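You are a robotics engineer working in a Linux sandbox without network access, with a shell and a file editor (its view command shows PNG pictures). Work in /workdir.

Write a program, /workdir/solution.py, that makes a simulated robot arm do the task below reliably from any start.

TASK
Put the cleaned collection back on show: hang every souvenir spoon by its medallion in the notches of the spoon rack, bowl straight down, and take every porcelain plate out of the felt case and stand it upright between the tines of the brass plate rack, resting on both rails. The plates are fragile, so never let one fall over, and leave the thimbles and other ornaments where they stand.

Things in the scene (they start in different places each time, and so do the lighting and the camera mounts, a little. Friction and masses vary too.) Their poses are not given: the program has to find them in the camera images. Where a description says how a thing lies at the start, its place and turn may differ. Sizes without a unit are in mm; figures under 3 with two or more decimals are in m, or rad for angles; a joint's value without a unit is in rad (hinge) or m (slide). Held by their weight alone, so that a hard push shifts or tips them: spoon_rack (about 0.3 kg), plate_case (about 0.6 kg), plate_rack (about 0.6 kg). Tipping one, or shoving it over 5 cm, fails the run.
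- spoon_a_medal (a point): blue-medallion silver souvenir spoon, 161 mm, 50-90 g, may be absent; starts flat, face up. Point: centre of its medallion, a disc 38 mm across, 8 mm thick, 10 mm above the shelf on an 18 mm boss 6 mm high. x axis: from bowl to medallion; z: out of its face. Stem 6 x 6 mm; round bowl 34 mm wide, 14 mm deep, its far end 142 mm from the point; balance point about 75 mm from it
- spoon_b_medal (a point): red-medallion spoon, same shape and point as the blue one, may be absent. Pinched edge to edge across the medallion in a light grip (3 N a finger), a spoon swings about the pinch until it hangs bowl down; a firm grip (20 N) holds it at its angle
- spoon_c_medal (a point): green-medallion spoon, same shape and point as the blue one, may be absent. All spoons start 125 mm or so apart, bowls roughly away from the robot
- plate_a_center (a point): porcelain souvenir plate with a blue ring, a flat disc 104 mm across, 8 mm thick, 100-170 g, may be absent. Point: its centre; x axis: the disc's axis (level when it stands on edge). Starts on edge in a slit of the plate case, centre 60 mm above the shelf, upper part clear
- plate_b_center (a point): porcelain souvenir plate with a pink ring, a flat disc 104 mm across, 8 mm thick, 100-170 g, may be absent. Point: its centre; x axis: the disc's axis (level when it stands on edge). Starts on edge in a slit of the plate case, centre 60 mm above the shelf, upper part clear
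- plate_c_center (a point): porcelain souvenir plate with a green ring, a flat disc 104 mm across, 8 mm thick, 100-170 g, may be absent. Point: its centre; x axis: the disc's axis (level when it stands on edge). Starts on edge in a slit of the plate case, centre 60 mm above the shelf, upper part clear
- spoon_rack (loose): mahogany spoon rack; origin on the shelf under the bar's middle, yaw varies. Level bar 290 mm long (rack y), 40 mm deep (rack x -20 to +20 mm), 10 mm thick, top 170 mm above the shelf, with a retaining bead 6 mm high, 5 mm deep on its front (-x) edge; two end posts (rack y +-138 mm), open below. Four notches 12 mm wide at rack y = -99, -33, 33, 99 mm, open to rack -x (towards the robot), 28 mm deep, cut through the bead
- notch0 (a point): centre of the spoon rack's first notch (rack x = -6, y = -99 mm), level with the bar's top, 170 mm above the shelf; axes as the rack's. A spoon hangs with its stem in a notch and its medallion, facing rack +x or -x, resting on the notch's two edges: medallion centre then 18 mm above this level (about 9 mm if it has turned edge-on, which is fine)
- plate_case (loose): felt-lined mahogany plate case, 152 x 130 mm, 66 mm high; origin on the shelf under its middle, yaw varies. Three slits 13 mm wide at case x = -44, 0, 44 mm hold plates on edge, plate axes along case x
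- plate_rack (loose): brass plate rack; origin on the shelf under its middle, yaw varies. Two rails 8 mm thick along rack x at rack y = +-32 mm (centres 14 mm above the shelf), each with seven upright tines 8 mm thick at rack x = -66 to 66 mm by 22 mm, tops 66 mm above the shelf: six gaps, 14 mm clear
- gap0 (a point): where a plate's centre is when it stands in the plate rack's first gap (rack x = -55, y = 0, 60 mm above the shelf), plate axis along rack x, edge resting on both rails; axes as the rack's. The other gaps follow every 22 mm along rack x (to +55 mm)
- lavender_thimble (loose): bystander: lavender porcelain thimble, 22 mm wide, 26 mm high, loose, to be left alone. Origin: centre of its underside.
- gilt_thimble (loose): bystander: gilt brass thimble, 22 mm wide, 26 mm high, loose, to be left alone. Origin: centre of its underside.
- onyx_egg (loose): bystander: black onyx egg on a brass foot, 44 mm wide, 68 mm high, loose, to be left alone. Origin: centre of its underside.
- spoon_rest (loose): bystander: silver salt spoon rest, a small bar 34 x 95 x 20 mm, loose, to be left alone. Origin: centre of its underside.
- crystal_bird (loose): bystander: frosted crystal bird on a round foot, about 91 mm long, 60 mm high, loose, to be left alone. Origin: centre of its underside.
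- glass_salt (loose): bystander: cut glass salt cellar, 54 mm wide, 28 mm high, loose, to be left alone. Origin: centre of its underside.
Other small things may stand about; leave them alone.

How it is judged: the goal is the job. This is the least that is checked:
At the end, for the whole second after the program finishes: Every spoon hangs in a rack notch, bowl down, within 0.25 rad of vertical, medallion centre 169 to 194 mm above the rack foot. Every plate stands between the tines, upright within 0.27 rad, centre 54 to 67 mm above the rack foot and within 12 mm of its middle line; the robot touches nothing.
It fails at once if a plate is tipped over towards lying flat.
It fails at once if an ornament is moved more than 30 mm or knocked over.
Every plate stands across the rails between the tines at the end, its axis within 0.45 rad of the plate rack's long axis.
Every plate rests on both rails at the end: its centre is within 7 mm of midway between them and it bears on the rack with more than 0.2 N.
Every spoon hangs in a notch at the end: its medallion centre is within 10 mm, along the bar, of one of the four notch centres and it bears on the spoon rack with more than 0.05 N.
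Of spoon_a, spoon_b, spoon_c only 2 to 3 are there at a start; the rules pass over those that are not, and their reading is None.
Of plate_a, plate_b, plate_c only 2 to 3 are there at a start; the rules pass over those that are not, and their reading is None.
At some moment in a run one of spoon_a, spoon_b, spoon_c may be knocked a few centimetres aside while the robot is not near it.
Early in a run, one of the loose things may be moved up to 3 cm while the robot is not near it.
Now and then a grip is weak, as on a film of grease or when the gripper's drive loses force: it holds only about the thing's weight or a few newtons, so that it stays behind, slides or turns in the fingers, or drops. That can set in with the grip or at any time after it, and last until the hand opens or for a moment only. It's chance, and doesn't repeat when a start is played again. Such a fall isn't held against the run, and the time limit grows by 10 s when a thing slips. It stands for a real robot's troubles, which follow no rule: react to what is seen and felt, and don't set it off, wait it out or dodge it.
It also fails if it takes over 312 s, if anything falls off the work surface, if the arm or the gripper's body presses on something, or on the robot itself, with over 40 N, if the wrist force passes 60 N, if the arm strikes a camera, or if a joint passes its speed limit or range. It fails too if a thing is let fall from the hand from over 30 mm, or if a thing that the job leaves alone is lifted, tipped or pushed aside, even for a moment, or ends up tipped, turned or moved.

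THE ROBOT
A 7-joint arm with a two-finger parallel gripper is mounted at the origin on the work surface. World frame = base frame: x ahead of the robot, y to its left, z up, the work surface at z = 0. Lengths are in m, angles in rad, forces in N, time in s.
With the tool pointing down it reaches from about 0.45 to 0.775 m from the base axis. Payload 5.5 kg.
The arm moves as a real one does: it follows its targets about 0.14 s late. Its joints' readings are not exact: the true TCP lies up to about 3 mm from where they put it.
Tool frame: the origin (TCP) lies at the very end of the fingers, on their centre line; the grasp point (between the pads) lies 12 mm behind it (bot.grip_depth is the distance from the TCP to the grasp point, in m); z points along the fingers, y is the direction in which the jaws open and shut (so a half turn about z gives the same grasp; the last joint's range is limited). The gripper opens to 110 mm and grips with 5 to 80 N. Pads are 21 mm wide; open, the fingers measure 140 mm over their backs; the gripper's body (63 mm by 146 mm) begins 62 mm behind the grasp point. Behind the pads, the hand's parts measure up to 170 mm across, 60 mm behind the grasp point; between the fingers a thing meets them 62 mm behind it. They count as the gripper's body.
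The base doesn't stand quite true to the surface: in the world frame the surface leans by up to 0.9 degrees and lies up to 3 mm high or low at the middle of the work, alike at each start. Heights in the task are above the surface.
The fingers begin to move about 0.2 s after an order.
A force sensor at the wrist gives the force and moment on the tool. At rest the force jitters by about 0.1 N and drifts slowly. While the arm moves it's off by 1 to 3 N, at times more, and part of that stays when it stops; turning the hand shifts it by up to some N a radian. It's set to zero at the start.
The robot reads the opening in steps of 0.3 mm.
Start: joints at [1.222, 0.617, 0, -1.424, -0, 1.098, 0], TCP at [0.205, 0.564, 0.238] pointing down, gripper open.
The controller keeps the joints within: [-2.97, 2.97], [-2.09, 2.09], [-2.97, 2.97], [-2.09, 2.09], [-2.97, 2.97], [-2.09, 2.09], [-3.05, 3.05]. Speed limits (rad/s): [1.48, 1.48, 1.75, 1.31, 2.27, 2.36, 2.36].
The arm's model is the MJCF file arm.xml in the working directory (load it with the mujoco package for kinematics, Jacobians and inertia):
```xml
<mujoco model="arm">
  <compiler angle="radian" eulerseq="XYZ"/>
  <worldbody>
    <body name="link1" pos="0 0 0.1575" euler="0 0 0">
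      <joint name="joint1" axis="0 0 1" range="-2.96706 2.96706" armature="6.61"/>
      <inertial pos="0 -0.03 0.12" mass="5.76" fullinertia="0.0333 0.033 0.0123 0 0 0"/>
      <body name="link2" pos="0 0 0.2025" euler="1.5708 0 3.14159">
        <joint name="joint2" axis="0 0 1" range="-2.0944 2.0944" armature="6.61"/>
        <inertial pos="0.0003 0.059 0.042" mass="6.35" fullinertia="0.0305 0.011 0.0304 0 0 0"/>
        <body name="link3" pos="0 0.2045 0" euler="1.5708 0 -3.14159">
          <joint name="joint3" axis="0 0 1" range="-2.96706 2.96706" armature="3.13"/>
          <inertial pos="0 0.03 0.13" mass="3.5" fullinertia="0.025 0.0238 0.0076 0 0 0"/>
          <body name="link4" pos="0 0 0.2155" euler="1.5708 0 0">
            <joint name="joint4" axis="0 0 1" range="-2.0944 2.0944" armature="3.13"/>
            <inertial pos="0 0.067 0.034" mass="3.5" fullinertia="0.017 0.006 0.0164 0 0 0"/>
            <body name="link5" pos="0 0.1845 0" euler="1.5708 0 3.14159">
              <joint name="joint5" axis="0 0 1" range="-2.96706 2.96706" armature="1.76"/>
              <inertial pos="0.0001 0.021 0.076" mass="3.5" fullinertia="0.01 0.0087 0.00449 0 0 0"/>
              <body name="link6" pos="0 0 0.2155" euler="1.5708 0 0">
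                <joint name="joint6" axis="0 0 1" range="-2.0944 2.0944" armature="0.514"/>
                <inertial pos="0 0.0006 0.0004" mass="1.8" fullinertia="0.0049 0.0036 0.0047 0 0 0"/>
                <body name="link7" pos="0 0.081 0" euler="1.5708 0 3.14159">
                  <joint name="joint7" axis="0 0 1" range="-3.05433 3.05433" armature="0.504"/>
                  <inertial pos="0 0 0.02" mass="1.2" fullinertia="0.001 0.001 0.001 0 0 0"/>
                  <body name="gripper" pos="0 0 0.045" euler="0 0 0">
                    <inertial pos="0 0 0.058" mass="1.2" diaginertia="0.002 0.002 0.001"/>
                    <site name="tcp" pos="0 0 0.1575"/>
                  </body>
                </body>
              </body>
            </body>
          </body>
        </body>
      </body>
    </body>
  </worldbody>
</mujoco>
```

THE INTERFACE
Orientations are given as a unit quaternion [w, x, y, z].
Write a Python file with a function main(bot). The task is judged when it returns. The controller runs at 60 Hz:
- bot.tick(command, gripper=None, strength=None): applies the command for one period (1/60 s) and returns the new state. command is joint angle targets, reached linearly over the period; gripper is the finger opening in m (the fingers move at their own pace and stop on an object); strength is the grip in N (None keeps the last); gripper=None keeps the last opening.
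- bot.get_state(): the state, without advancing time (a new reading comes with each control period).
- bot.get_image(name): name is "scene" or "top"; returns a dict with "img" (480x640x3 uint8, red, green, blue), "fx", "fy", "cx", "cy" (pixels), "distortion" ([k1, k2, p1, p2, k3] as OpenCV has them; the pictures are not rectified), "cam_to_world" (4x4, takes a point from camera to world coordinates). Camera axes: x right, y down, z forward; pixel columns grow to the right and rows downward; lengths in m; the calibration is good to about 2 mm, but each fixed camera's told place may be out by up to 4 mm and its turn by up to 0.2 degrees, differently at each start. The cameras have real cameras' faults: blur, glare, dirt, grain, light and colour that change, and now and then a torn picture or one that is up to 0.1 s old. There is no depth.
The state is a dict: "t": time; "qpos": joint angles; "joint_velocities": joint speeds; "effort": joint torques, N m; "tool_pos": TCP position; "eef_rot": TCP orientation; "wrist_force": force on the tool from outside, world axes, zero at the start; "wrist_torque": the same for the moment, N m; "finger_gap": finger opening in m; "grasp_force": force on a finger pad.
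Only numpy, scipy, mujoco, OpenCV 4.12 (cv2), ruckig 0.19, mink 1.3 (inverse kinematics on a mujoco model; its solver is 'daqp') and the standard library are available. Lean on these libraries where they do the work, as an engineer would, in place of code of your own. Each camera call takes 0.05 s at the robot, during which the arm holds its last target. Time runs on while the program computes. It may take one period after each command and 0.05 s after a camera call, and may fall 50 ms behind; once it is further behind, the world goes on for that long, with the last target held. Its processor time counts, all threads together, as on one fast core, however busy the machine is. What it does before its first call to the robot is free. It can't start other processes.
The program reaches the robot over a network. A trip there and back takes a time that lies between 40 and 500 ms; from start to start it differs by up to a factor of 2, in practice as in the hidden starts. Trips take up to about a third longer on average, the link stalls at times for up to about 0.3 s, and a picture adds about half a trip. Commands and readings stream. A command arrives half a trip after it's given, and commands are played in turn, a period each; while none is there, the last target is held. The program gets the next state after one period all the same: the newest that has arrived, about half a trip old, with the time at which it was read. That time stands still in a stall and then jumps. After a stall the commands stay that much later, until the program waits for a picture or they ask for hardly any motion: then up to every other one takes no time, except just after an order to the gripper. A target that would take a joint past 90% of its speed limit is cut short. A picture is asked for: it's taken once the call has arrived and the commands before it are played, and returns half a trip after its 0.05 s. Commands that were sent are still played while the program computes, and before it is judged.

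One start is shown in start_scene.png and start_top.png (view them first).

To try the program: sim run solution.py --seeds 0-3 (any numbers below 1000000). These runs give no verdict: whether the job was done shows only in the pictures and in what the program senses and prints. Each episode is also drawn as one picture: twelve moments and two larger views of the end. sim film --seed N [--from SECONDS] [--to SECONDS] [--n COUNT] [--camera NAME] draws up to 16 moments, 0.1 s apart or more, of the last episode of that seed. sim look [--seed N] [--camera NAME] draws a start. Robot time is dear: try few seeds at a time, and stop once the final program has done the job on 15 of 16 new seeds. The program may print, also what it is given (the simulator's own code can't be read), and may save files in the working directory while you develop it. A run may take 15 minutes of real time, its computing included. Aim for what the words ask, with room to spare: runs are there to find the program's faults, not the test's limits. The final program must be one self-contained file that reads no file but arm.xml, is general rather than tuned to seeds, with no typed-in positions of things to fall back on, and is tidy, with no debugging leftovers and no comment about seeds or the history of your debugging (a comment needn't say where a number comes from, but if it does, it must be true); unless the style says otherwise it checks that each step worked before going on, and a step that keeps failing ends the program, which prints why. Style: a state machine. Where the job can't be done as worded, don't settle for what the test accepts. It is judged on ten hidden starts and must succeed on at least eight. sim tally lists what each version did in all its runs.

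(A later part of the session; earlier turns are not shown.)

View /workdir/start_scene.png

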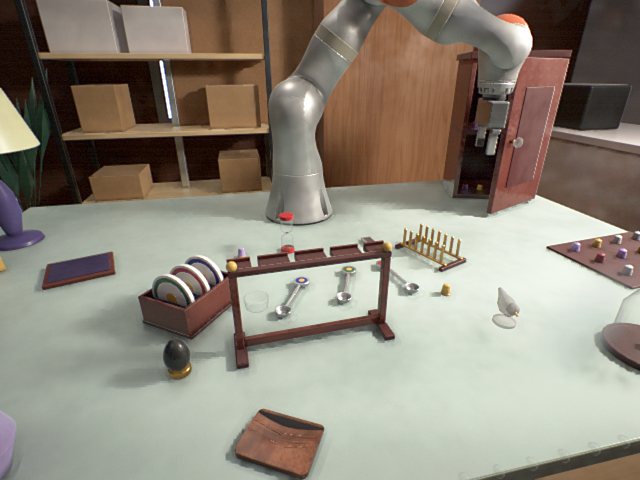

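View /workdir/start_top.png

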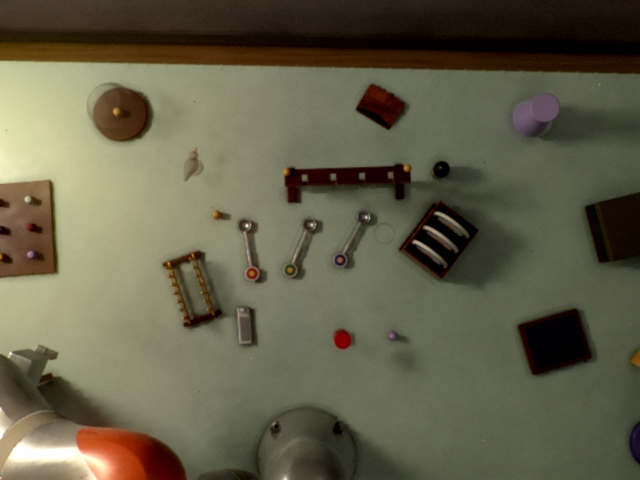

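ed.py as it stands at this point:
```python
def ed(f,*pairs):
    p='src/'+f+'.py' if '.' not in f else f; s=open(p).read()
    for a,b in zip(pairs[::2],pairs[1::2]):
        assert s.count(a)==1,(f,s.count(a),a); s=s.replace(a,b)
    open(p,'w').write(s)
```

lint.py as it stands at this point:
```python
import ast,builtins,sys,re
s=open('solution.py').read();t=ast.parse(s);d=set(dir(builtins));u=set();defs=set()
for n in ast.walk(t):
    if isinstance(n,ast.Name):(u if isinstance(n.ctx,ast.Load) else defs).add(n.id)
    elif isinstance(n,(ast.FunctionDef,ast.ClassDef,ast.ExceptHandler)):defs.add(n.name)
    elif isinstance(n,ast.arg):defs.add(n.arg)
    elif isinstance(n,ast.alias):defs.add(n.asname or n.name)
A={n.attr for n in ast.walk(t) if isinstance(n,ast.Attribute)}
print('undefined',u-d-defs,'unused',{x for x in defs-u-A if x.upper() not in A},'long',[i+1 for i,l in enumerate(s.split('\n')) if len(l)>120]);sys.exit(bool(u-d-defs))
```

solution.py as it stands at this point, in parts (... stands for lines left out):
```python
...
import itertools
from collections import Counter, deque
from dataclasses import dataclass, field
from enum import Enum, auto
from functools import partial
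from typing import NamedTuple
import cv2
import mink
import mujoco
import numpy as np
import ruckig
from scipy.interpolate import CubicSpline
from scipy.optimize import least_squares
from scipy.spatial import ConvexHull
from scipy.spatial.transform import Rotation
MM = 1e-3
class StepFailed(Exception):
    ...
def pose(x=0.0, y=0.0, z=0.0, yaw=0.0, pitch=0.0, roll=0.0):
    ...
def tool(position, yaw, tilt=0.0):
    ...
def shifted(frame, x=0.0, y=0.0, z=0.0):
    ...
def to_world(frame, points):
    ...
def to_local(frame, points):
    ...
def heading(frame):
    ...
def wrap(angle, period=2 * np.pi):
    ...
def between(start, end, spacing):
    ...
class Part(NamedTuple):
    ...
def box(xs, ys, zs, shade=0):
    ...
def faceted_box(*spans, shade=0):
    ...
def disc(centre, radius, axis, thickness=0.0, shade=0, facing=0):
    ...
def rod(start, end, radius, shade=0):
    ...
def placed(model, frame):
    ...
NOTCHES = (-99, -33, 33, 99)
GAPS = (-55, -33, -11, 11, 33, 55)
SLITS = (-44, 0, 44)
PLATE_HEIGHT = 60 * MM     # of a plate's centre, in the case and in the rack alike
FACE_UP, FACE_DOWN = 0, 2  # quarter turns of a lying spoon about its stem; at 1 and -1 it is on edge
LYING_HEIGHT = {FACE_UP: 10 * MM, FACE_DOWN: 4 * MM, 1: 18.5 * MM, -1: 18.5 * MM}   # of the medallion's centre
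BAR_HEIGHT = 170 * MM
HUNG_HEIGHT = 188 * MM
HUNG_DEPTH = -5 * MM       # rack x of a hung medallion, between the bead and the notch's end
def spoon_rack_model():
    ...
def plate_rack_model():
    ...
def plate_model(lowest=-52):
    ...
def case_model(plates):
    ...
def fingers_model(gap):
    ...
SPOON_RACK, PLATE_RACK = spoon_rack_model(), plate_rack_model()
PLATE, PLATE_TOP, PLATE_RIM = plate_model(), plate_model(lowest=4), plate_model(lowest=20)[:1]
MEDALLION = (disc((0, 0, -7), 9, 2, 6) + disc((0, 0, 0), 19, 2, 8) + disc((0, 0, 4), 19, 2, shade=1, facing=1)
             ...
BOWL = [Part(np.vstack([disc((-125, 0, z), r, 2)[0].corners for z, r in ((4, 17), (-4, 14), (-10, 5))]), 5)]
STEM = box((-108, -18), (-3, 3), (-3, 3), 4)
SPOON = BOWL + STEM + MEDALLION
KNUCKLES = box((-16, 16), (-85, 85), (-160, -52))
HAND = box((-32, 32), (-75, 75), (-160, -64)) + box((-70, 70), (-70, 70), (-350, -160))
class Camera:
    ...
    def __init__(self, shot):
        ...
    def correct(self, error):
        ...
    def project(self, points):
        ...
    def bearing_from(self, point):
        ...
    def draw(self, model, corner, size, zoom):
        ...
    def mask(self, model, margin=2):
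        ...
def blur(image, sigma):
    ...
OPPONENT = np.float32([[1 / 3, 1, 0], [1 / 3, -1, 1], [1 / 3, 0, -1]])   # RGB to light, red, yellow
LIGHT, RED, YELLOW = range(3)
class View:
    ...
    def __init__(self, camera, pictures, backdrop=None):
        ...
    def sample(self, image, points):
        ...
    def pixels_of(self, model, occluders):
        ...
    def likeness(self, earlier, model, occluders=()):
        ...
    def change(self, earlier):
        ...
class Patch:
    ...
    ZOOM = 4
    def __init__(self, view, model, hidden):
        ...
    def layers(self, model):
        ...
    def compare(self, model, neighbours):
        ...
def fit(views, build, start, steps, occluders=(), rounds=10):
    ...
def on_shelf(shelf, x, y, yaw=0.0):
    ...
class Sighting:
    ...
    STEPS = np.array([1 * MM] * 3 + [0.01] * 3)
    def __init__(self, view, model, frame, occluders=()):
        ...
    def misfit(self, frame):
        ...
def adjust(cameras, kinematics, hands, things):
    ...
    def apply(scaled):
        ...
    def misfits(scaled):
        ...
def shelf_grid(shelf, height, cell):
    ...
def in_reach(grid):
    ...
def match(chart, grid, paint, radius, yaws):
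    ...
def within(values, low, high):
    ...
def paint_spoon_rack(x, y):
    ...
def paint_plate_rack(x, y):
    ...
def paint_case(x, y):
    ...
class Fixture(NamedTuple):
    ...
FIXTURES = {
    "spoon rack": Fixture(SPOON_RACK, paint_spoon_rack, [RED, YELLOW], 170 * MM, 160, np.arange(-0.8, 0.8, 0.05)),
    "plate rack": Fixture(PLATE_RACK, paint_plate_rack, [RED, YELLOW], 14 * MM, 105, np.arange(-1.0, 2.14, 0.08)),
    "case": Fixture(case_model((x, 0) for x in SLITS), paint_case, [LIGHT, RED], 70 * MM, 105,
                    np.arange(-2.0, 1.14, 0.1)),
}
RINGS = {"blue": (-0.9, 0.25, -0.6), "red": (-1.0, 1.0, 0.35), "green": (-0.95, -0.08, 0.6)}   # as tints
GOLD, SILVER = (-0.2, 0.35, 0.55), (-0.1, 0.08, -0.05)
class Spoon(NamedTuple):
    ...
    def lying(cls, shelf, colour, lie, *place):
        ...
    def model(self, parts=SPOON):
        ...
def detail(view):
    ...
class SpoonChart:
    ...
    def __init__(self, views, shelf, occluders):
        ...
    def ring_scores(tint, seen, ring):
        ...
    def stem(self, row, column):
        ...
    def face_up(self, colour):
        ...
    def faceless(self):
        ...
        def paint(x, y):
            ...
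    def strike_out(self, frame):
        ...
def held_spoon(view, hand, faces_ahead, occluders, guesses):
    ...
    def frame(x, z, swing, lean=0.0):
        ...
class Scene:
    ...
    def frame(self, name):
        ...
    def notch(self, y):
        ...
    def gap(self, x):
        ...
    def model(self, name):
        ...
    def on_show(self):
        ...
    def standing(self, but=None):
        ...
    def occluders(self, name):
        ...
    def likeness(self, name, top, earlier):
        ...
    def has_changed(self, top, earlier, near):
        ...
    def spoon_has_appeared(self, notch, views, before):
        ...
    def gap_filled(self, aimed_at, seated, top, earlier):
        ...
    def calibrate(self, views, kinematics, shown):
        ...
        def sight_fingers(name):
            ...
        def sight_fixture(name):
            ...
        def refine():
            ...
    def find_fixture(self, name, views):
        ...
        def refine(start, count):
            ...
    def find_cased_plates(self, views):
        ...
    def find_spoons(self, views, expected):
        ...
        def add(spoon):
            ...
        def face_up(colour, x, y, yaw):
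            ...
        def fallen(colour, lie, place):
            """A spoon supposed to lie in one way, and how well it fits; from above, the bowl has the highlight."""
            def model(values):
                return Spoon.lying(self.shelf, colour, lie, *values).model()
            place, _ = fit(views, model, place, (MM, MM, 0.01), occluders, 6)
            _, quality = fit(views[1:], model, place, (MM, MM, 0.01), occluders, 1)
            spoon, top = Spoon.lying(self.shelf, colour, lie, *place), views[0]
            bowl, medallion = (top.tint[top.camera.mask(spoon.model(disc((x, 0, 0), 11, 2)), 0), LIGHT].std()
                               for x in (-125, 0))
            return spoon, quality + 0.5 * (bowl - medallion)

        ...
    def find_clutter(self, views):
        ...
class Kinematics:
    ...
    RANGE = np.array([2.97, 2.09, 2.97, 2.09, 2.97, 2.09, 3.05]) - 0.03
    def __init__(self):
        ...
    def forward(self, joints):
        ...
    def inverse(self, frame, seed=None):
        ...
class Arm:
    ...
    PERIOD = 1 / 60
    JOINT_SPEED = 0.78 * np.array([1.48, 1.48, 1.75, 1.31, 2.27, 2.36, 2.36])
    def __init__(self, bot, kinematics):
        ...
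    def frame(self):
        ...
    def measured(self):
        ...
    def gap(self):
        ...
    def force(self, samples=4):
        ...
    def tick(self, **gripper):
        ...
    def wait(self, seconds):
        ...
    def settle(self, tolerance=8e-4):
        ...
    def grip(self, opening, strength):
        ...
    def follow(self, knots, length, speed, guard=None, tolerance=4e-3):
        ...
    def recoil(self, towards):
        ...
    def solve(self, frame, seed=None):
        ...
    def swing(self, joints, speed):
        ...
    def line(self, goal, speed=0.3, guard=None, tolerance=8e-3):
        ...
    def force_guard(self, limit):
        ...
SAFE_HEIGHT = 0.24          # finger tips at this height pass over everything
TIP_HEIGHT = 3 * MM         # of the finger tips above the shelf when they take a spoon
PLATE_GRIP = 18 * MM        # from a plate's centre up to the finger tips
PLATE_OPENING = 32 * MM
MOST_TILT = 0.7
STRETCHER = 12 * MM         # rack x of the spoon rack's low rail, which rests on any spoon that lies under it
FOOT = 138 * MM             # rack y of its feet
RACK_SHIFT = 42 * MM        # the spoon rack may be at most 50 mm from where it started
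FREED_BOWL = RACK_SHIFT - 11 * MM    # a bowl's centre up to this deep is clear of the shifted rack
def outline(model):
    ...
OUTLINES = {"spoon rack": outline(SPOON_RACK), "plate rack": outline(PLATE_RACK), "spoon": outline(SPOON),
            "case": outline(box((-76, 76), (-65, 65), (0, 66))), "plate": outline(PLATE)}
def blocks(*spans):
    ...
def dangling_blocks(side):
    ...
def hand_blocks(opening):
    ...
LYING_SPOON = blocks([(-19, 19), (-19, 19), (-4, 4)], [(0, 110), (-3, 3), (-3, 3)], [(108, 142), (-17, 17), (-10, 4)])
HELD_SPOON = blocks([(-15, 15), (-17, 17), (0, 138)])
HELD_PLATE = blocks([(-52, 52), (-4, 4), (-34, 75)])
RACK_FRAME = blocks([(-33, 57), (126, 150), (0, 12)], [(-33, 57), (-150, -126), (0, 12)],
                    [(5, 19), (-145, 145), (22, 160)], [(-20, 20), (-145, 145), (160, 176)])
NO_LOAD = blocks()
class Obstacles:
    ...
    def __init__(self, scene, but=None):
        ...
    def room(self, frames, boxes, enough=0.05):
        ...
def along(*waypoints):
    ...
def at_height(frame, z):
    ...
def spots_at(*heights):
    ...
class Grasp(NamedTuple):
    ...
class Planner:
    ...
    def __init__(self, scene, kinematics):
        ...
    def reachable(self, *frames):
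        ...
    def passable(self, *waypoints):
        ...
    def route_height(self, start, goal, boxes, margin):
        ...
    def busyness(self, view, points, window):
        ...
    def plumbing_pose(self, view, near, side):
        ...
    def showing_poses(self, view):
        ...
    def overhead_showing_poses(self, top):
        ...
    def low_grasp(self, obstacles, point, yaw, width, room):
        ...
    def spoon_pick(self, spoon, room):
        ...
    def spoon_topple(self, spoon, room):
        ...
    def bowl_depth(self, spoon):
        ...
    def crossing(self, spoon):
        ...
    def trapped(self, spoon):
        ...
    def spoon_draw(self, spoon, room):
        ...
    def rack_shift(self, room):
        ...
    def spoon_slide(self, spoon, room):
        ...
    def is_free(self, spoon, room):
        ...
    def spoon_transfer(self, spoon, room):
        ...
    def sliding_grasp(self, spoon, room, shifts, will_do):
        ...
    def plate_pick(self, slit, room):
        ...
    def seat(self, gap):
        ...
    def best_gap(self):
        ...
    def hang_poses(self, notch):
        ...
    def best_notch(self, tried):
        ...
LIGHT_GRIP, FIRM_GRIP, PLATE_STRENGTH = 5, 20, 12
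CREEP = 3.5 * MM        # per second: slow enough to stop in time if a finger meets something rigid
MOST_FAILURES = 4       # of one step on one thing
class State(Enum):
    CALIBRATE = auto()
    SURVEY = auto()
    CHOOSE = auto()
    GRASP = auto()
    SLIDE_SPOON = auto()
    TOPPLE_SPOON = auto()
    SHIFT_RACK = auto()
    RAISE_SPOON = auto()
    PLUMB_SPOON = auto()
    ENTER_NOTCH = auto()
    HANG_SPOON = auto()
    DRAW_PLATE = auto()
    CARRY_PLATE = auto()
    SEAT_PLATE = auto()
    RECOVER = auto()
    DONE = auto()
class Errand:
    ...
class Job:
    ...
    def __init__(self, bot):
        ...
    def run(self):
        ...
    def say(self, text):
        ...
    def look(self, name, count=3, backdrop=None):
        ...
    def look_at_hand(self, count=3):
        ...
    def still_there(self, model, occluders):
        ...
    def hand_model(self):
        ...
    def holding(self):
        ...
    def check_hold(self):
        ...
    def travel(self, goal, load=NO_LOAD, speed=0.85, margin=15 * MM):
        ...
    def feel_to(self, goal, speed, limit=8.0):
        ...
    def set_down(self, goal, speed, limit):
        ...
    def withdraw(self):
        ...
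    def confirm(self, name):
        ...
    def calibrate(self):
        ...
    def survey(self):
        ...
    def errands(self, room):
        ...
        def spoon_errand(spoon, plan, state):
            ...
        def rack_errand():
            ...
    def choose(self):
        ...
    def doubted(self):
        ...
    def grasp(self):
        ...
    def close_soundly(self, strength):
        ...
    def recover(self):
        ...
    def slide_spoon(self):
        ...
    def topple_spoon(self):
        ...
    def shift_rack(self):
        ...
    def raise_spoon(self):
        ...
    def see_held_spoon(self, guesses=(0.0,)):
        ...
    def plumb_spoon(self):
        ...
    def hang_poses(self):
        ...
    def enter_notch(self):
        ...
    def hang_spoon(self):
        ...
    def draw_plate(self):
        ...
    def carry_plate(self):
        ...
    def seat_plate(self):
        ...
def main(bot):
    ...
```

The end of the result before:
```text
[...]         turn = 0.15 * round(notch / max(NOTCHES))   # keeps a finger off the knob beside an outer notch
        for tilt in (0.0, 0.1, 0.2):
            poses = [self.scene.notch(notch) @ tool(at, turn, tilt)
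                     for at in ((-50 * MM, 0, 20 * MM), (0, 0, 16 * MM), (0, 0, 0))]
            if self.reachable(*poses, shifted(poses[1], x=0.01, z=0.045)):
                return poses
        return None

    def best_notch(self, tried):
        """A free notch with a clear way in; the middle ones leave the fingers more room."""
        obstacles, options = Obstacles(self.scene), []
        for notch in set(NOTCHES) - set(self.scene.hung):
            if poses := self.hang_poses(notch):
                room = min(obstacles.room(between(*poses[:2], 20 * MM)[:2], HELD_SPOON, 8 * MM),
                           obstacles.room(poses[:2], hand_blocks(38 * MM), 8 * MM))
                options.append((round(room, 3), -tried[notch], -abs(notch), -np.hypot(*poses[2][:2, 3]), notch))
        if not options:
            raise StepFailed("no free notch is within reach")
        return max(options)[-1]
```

```bash
cd /workdir && python - <<'E'
from ed import ed
ed('40_survey','''            return spoon, quality + 0.5 * (bowl - medallion)
''','''            return spoon, quality + 0.5 * (bowl - medallion) + 0.02 * (lie == FACE_DOWN)   # likeliest, if in doubt
''')
E
cat src/*.py | grep -v '#DBG' > solution.py; python lint.py; time sim run solution.py --seeds 200-203
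```

```bash
cd /workdir && cat src/20_vision.py src/30_calib.py
```

```text
undefined set() unused {'_', '__init__', 'main'} long []
seed 200: ran (167.18 s, 12.67 s of it while the program computed)
  peaks (forces smoothed over 0.04 s; joint_speed as a share of its limit): {'wrist_N': 21.94, 'joint_speed': 0.78}
  printed:
     68.3 s  the red spoon hangs in the notch at -33 mm
     98.3 s  the blue spoon hangs in the notch at 33 mm
    119.3 s  a plate stands in the gap at 55 mm
    128.4 s  the grip is weak; taking hold again
    142.1 s  a plate stands in the gap at -55 mm
    163.7 s  a plate stands in the gap at 11 mm
    163.7 s  done: 2 spoons hang and 3 plates stand
seed 201: ran (169.99 s, 9.9 s of it while the program computed)
  peaks (forces smoothed over 0.04 s; joint_speed as a share of its limit): {'wrist_N': 12.02, 'joint_speed': 0.78}
  printed:
     66.2 s  the blue spoon hangs in the notch at 33 mm
     76.4 s  the grip is weak; taking hold again
    101.5 s  the green spoon hangs in the notch at -33 mm
    122.8 s  a plate stands in the gap at 55 mm
    144.8 s  a plate stands in the gap at -55 mm
    166.6 s  a plate stands in the gap at 11 mm
    166.6 s  done: 2 spoons hang and 3 plates stand
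seed 202: ran (213.07 s, 13.57 s of it while the program computed)
  peaks (forces smoothed over 0.04 s; joint_speed as a share of its limit): {'wrist_N': 19.02, 'joint_speed': 0.78}
  printed:
     50.4 s  moved the red spoon to where it has more room
     86.5 s  the red spoon hangs in the notch at -33 mm
    109.2 s  a plate stands in the gap at 55 mm
    126.1 s  moved the blue spoon to where it has more room
    163.1 s  the blue spoon hangs in the notch at 33 mm
    186.2 s  a plate stands in the gap at -55 mm
    209.1 s  a plate stands in the gap at 11 mm
    209.1 s  done: 2 spoons hang and 3 plates stand
seed 203: ran (291.77 s, 21.67 s of it while the program computed)
  peaks (forces smoothed over 0.04 s; joint_speed as a share of its limit): {'wrist_N': 23.76, 'joint_speed': 0.78}
  printed:
     67.7 s  the red spoon hangs in the notch at 33 mm
     97.1 s  the blue spoon hangs in the notch at -33 mm
    111.2 s  moved the spoon rack to free a spoon that lay under it
    132.0 s  moved the green spoon to where it has more room
    147.8 s  moved the spoon rack to free a spoon that lay under it
    159.9 s  the grip is weak; taking hold again
    161.3 s  the grip is weak; taking hold again
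    166.8 s  moved the green spoon to where it has more room
    182.6 s  moved the spoon rack to free a spoon that lay under it
    217.1 s  the green spoon hangs in the notch at 99 mm
    240.4 s  a plate stands in the gap at 55 mm
    264.2 s  a plate stands in the gap at -55 mm
    287.7 s  a plate stands in the gap at 11 mm
    287.7 s  done: 3 spoons hang and 3 plates stand
seed 200 drawn, picture: /workdir/pics/film_91_200.png
seed 201 drawn, picture: /workdir/pics/film_91_201.png
seed 202 drawn, picture: /workdir/pics/film_91_202.png
seed 203 drawn, picture: /workdir/pics/film_91_203.png
4 run

real	5m32.604s
user	0m0.033s
sys	0m0.008s
```

```text
# ---------------------------------------------------------------- cameras

class Camera:
    """A pinhole camera; `error` is the shift and turn that put its told pose right."""

    def __init__(self, shot):
        self.matrix = np.array([[shot["fx"], 0, shot["cx"]], [0, shot["fy"], shot["cy"]], [0, 0, 1]])
        self.size = shot["img"].shape[1::-1]
        self.maps = cv2.initUndistortRectifyMap(self.matrix, np.asarray(shot["distortion"]), None,
                                                self.matrix, self.size, cv2.CV_32FC1)
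        self.told = np.asarray(shot["cam_to_world"])
        self.frame = self.told

    def correct(self, error):
        self.frame = self.told @ pose(*error)

    def project(self, points):
        local = to_local(self.frame, points)
        return local[..., :2] / local[..., 2:] * self.matrix.diagonal()[:2] + self.matrix[:2, 2]

    def bearing_from(self, point):
        return np.arctan2(self.frame[1, 3] - point[1], self.frame[0, 3] - point[0])

    def draw(self, model, corner, size, zoom):
        """Picture of the model in a window: 0 for background, else shade + 1."""
        labels = np.zeros((size[1] * zoom, size[0] * zoom), np.uint8)
        for part in model:
            if part.normal is None or part.normal @ (self.frame[:3, 3] - part.corners[0]) > 0:
                pixels = (self.project(part.corners) - corner + 0.5) * zoom - 0.5
                hull = cv2.convexHull(np.rint(pixels * 16).astype(np.int32))
                cv2.fillConvexPoly(labels, hull, part.shade + 1, shift=4)
        return labels

    def mask(self, model, margin=2):
        covered = self.draw(model, np.zeros(2), self.size, 1)
        return cv2.dilate(covered, np.ones((2 * margin + 1,) * 2, np.uint8)) > 0


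def blur(image, sigma):
    return cv2.GaussianBlur(image, (0, 0), sigma)


OPPONENT = np.float32([[1 / 3, 1, 0], [1 / 3, -1, 1], [1 / 3, 0, -1]])   # RGB to light, red, yellow
LIGHT, RED, YELLOW = range(3)


class View:
    """The median of a few pictures, rectified, with colours taken relative to the shelf's.

    A view of the hand takes as `backdrop` an earlier one that shows what lies behind the hand.
    """

    def __init__(self, camera, pictures, backdrop=None):
        self.camera, self.backdrop = camera, backdrop
        rgb = np.median(pictures, axis=0).astype(np.float32)
        rgb = cv2.remap(rgb, *camera.maps, cv2.INTER_CUBIC, borderMode=cv2.BORDER_REPLICATE).clip(0, 255)
        if backdrop:
            self.bare = backdrop.bare
        else:
            small = cv2.resize(rgb, None, fx=0.25, fy=0.25, interpolation=cv2.INTER_AREA).astype(np.uint8)
            self.bare = cv2.resize(blur(cv2.medianBlur(small, 35).astype(np.float32), 4), camera.size)
        ratio = (rgb + 12) / (self.bare + 12)
        self.colour = ratio @ OPPONENT
        self.tint = np.log(ratio) @ OPPONENT   # its red and yellow are blind to shadows

    def sample(self, image, points):
        """Values of `image` where the world points, an array of shape (rows, columns, 3), appear."""
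        pixels = self.camera.project(points).astype(np.float32)
        return cv2.remap(image.astype(np.float32), pixels, None, cv2.INTER_LINEAR)

    def pixels_of(self, model, occluders):
        return self.camera.mask(model, 0) & ~self.camera.mask(occluders)

    def likeness(self, earlier, model, occluders=()):
        """Correlation of the fine pattern over a model with an earlier view's; 1 if too little of it shows."""
        shown = self.pixels_of(model, occluders)
        if shown.sum() < 60:
            return 1.0
        now, then = (((blur(v.tint, 0.9) - blur(v.tint, 2.5))[shown] * (1, 0.5, 0.4)).ravel()
                     for v in (self, earlier))
        return np.corrcoef(now, then)[0, 1]

    def change(self, earlier):
        """How much each pixel differs from an earlier view, broad changes of light aside."""
        difference = self.tint - earlier.tint
        return np.linalg.norm(blur(difference, 0.8) - blur(difference, 4), axis=2)


class Patch:
    """The pixels of a view around a model, less those that `hidden` marks."""
    ZOOM = 4

    def __init__(self, view, model, hidden):
        self.camera = view.camera
        self.shades = sorted({part.shade for part in model})
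        covered = self.camera.mask(model, 4)
        rows, columns = np.nonzero(covered if hidden is None else covered & ~hidden)
        self.usable = len(rows) > max(100, 0.35 * covered.sum())
        if self.usable:
            self.corner = np.array([columns.min(), rows.min()]) - 2
            self.size = (int(np.ptp(columns)) + 5, int(np.ptp(rows)) + 5)
            self.index = (rows - self.corner[1], columns - self.corner[0])
            self.colour = view.colour[rows, columns].astype(float)
            behind = [view.backdrop.colour[rows, columns]] if view.backdrop else []
            self.ground = np.column_stack([np.ones(len(rows)), rows - rows.mean(), columns - columns.mean(), *behind])

    def layers(self, model):
        """How much of each pixel each shade covers, then the terms of the background."""
        labels = self.camera.draw(model, self.corner, self.size, self.ZOOM)
        cover = [cv2.resize(cv2.inRange(labels, s + 1, s + 1), self.size, interpolation=cv2.INTER_AREA)
                 for s in self.shades]
        cover = np.column_stack([blur(c.astype(np.float32), 0.7)[self.index] for c in cover]) / 255
        return np.hstack([cover, (1 - cover.sum(1, keepdims=True)) * self.ground])

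    def compare(self, model, neighbours):
        """Robust normal equations for moving towards the neighbours, and the share of contrast explained."""
        layers = self.layers(model)
        weight = np.ones((len(layers), 1))
        for _ in range(3):
            weighted = (layers * weight).T
            paints = np.linalg.solve(weighted @ layers + 0.01 * np.eye(len(weighted)), weighted @ self.colour)
            miss = self.colour - layers @ paints
            spread = (miss * weight).T @ miss / weight.sum()
            whiten = np.linalg.cholesky(np.linalg.inv(spread + (0.1 * spread.trace() + 1e-6) * np.eye(3)))
            weight = 1 / (1 + ((miss @ whiten) ** 2).sum(1, keepdims=True) / 12)
        root = np.sqrt(weight)
        slopes = np.array([(root * ((self.layers(up) - self.layers(down)) @ paints @ whiten)).ravel() / 2
                           for down, up in neighbours])
        contrast = self.colour - self.ground @ np.linalg.lstsq(self.ground, self.colour, rcond=None)[0]
        explained = max(0.0, 1 - miss.var(0).sum() / (contrast.var(0).sum() + 1e-9))
        return slopes @ slopes.T, slopes @ (root * (miss @ whiten)).ravel(), explained


def fit(views, build, start, steps, occluders=(), rounds=10):
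    """Adjust the numbers that `build` makes a model from until it matches the views.

    `steps` are changes that move the model by about half a pixel. Returns the numbers and a quality, 0 to 1.
    """
    values, steps = np.array(start, float), np.array(steps, float)
    hidden = [view.camera.mask(occluders) if occluders else None for view in views]
    drift, quality = np.inf, 0.0
    for _ in range(rounds):
        model = build(values)
        if drift > 3:
            patches = [Patch(view, model, mask) for view, mask in zip(views, hidden)]
            patches, drift = [patch for patch in patches if patch.usable], 0.0
        if not patches:
            return values, 0.0
        neighbours = [(build(values - step), build(values + step)) for step in np.diag(steps)]
        curvatures, pulls, qualities = zip(*(patch.compare(model, neighbours) for patch in patches))
        change = np.linalg.solve(sum(curvatures) + 2 * np.eye(len(steps)), sum(pulls)).clip(-3, 3)
        values += change * steps
        drift += np.abs(change).max()
        quality = max(qualities)
        if np.abs(change).max() < 0.05:
            break
    return values, quality


# ---------------------------------------------------------------- calibration

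def on_shelf(shelf, x, y, yaw=0.0):
    """Pose of a thing that stands on the shelf, whose own pose is `shelf`."""
    return shelf @ pose(x, y, 0, yaw)


class Sighting:
    """Where one camera sees a model, in that camera's frame, with a weight for each way it could be off."""
    STEPS = np.array([1 * MM] * 3 + [0.01] * 3)

    def __init__(self, view, model, frame, occluders=()):
        self.camera = view.camera
        shift, self.quality = fit([view], lambda v: placed(model, shifted(frame, *v)), np.zeros(3),
                                  self.STEPS[:3], occluders, rounds=14)
        if not self.quality:
            return
        frame = shifted(frame, *shift)
        self.seen = np.linalg.inv(self.camera.frame) @ frame
        nearby = [[placed(model, frame @ pose(*(side * step))) for side in (-1, 1)] for step in np.diag(self.STEPS)]
        patch = Patch(view, placed(model, frame), self.camera.mask(occluders))
        if not patch.usable:
            self.quality = 0.0
            return
        curvature, pull, _ = patch.compare(placed(model, frame), nearby)
        spread = np.linalg.inv(curvature + 0.1 * np.eye(6))
        self.remainder = spread @ pull * self.STEPS
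        # Neighbouring pixels err together, and apparent size is a poor guide to range.
        covariance = 10 * spread * np.outer(self.STEPS, self.STEPS) + np.diag([0.35 * MM] * 3 + [0.006] * 3) ** 2
        ray = 0.01 * to_local(frame, self.camera.frame[:3, 3])
        covariance[:3, :3] += np.outer(ray, ray)
        self.weight = np.linalg.inv(np.linalg.cholesky(covariance))

    def misfit(self, frame):
        """Weighted differences from a supposed pose; the first three depend on its position alone."""
        off = np.linalg.inv(self.camera.frame @ self.seen) @ frame
        return self.weight @ ([*off[:3, 3], off[1, 0], off[0, 2], off[2, 1]] - self.remainder)


def adjust(cameras, kinematics, hands, things):
    """Bundle adjustment. Corrects the cameras and the joints' offsets, and returns the shelf's pose
    and the things' places.

    `hands` holds (joint readings, sighting of the fingers); `things` holds ((x, y, yaw), sightings).
    """
    expected = np.array(([2 * MM] * 3 + [0.002] * 3) * 2 + [0.0012] * 7 + [8 * MM, 0.012, 0.012]
                        + [20 * MM, 20 * MM, 0.1] * len(things))

    def apply(scaled):
        errors, kinematics.offsets, (height, pitch, roll), moves = np.split(scaled * expected, [12, 19, 22])
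        for camera, error in zip(cameras, errors.reshape(2, 6)):
            camera.correct(error)
        return pose(z=height, pitch=pitch, roll=roll), [
            place + move for (place, _), move in zip(things, moves.reshape(-1, 3))]

    def misfits(scaled):
        shelf, places = apply(scaled)
        rows = [scaled] + [sighting.misfit(kinematics.forward(joints))[:3] for joints, sighting in hands]
        for (_, sightings), place in zip(things, places):
            rows += [sighting.misfit(on_shelf(shelf, *place)) for sighting in sightings]
        return np.concatenate(rows)

    rough = least_squares(misfits, np.zeros(len(expected)), method="lm", ftol=1e-2).x
    return apply(least_squares(misfits, rough, loss="soft_l1", f_scale=1.5, ftol=1e-4, max_nfev=15).x)
```

View /workdir/pics/film_91_203.png

View /workdir/pics/film_91_200.png

```bash
cd /workdir && sim tally | tail -3
```

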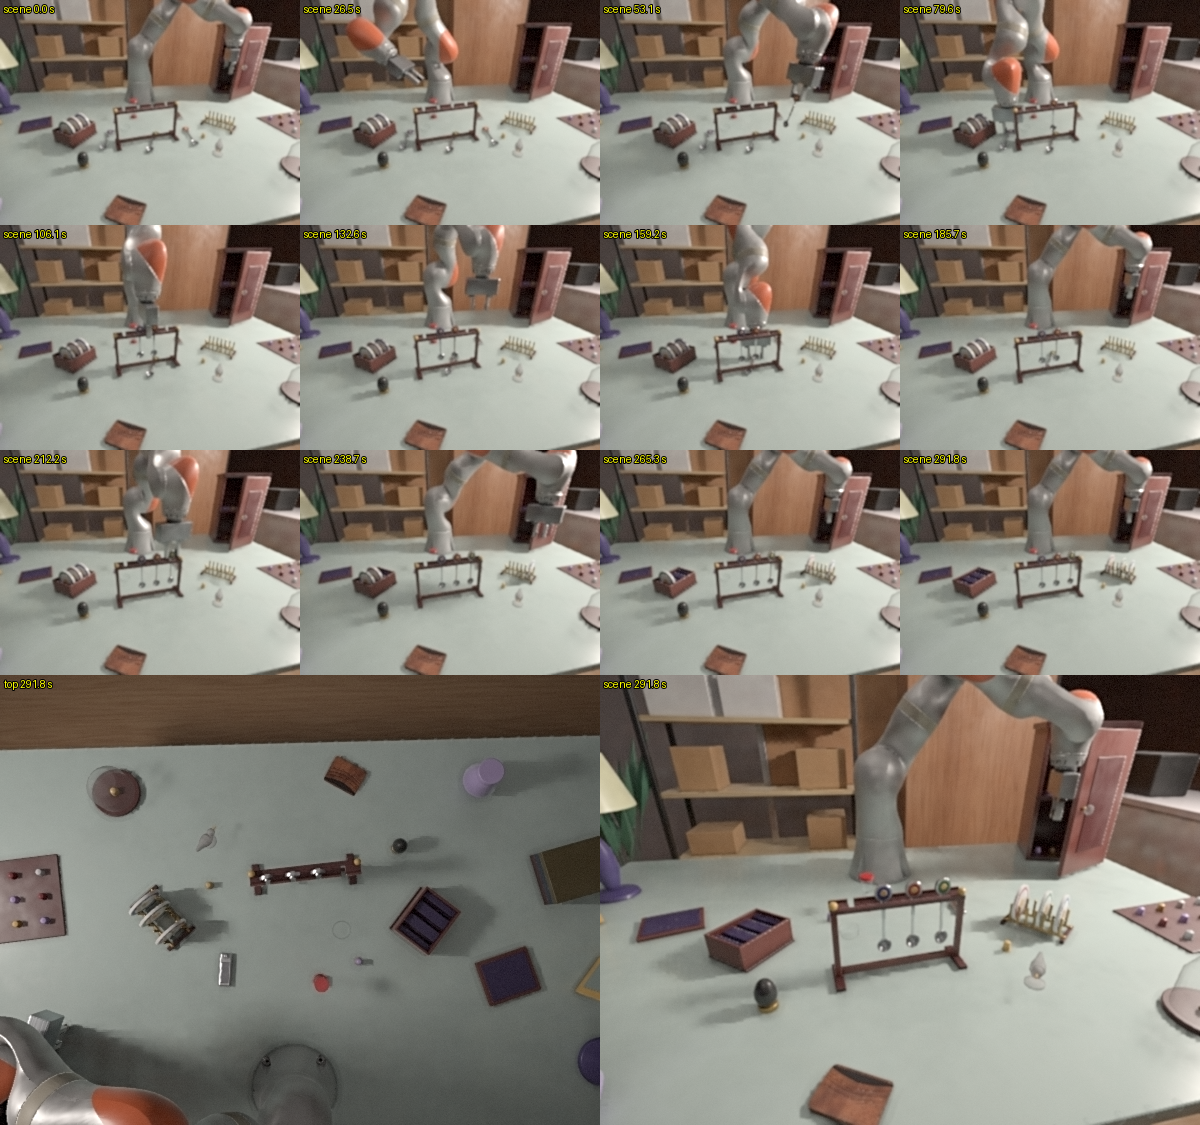

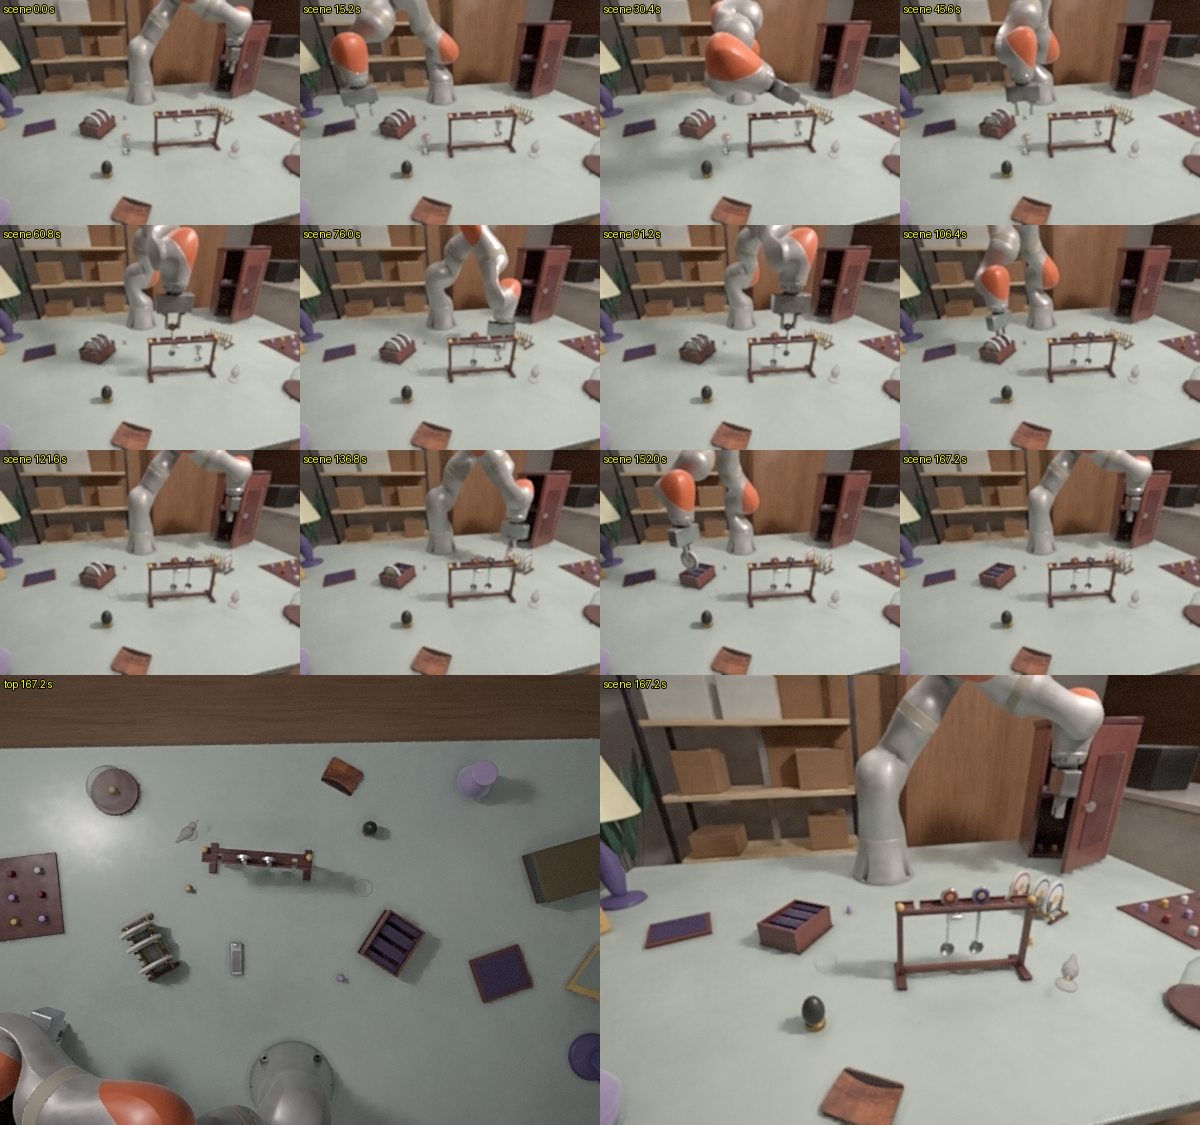

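```text
version 14, dev.py: 2 runs, on seeds 101-102; peak wrist force 10 N, highest fall 45 mm, largest shift of a thing to be left alone 6 mm
version 15, dev.py: 3 runs, on seeds 101-103; peak wrist force 10 N, highest fall 60 mm, largest shift of a thing to be left alone 1 mm
version 16, solution.py as it stands: 4 runs, on seeds 200-203; peak wrist force 24 N, highest fall 0 mm, largest shift of a thing to be left alone 0 mm
```

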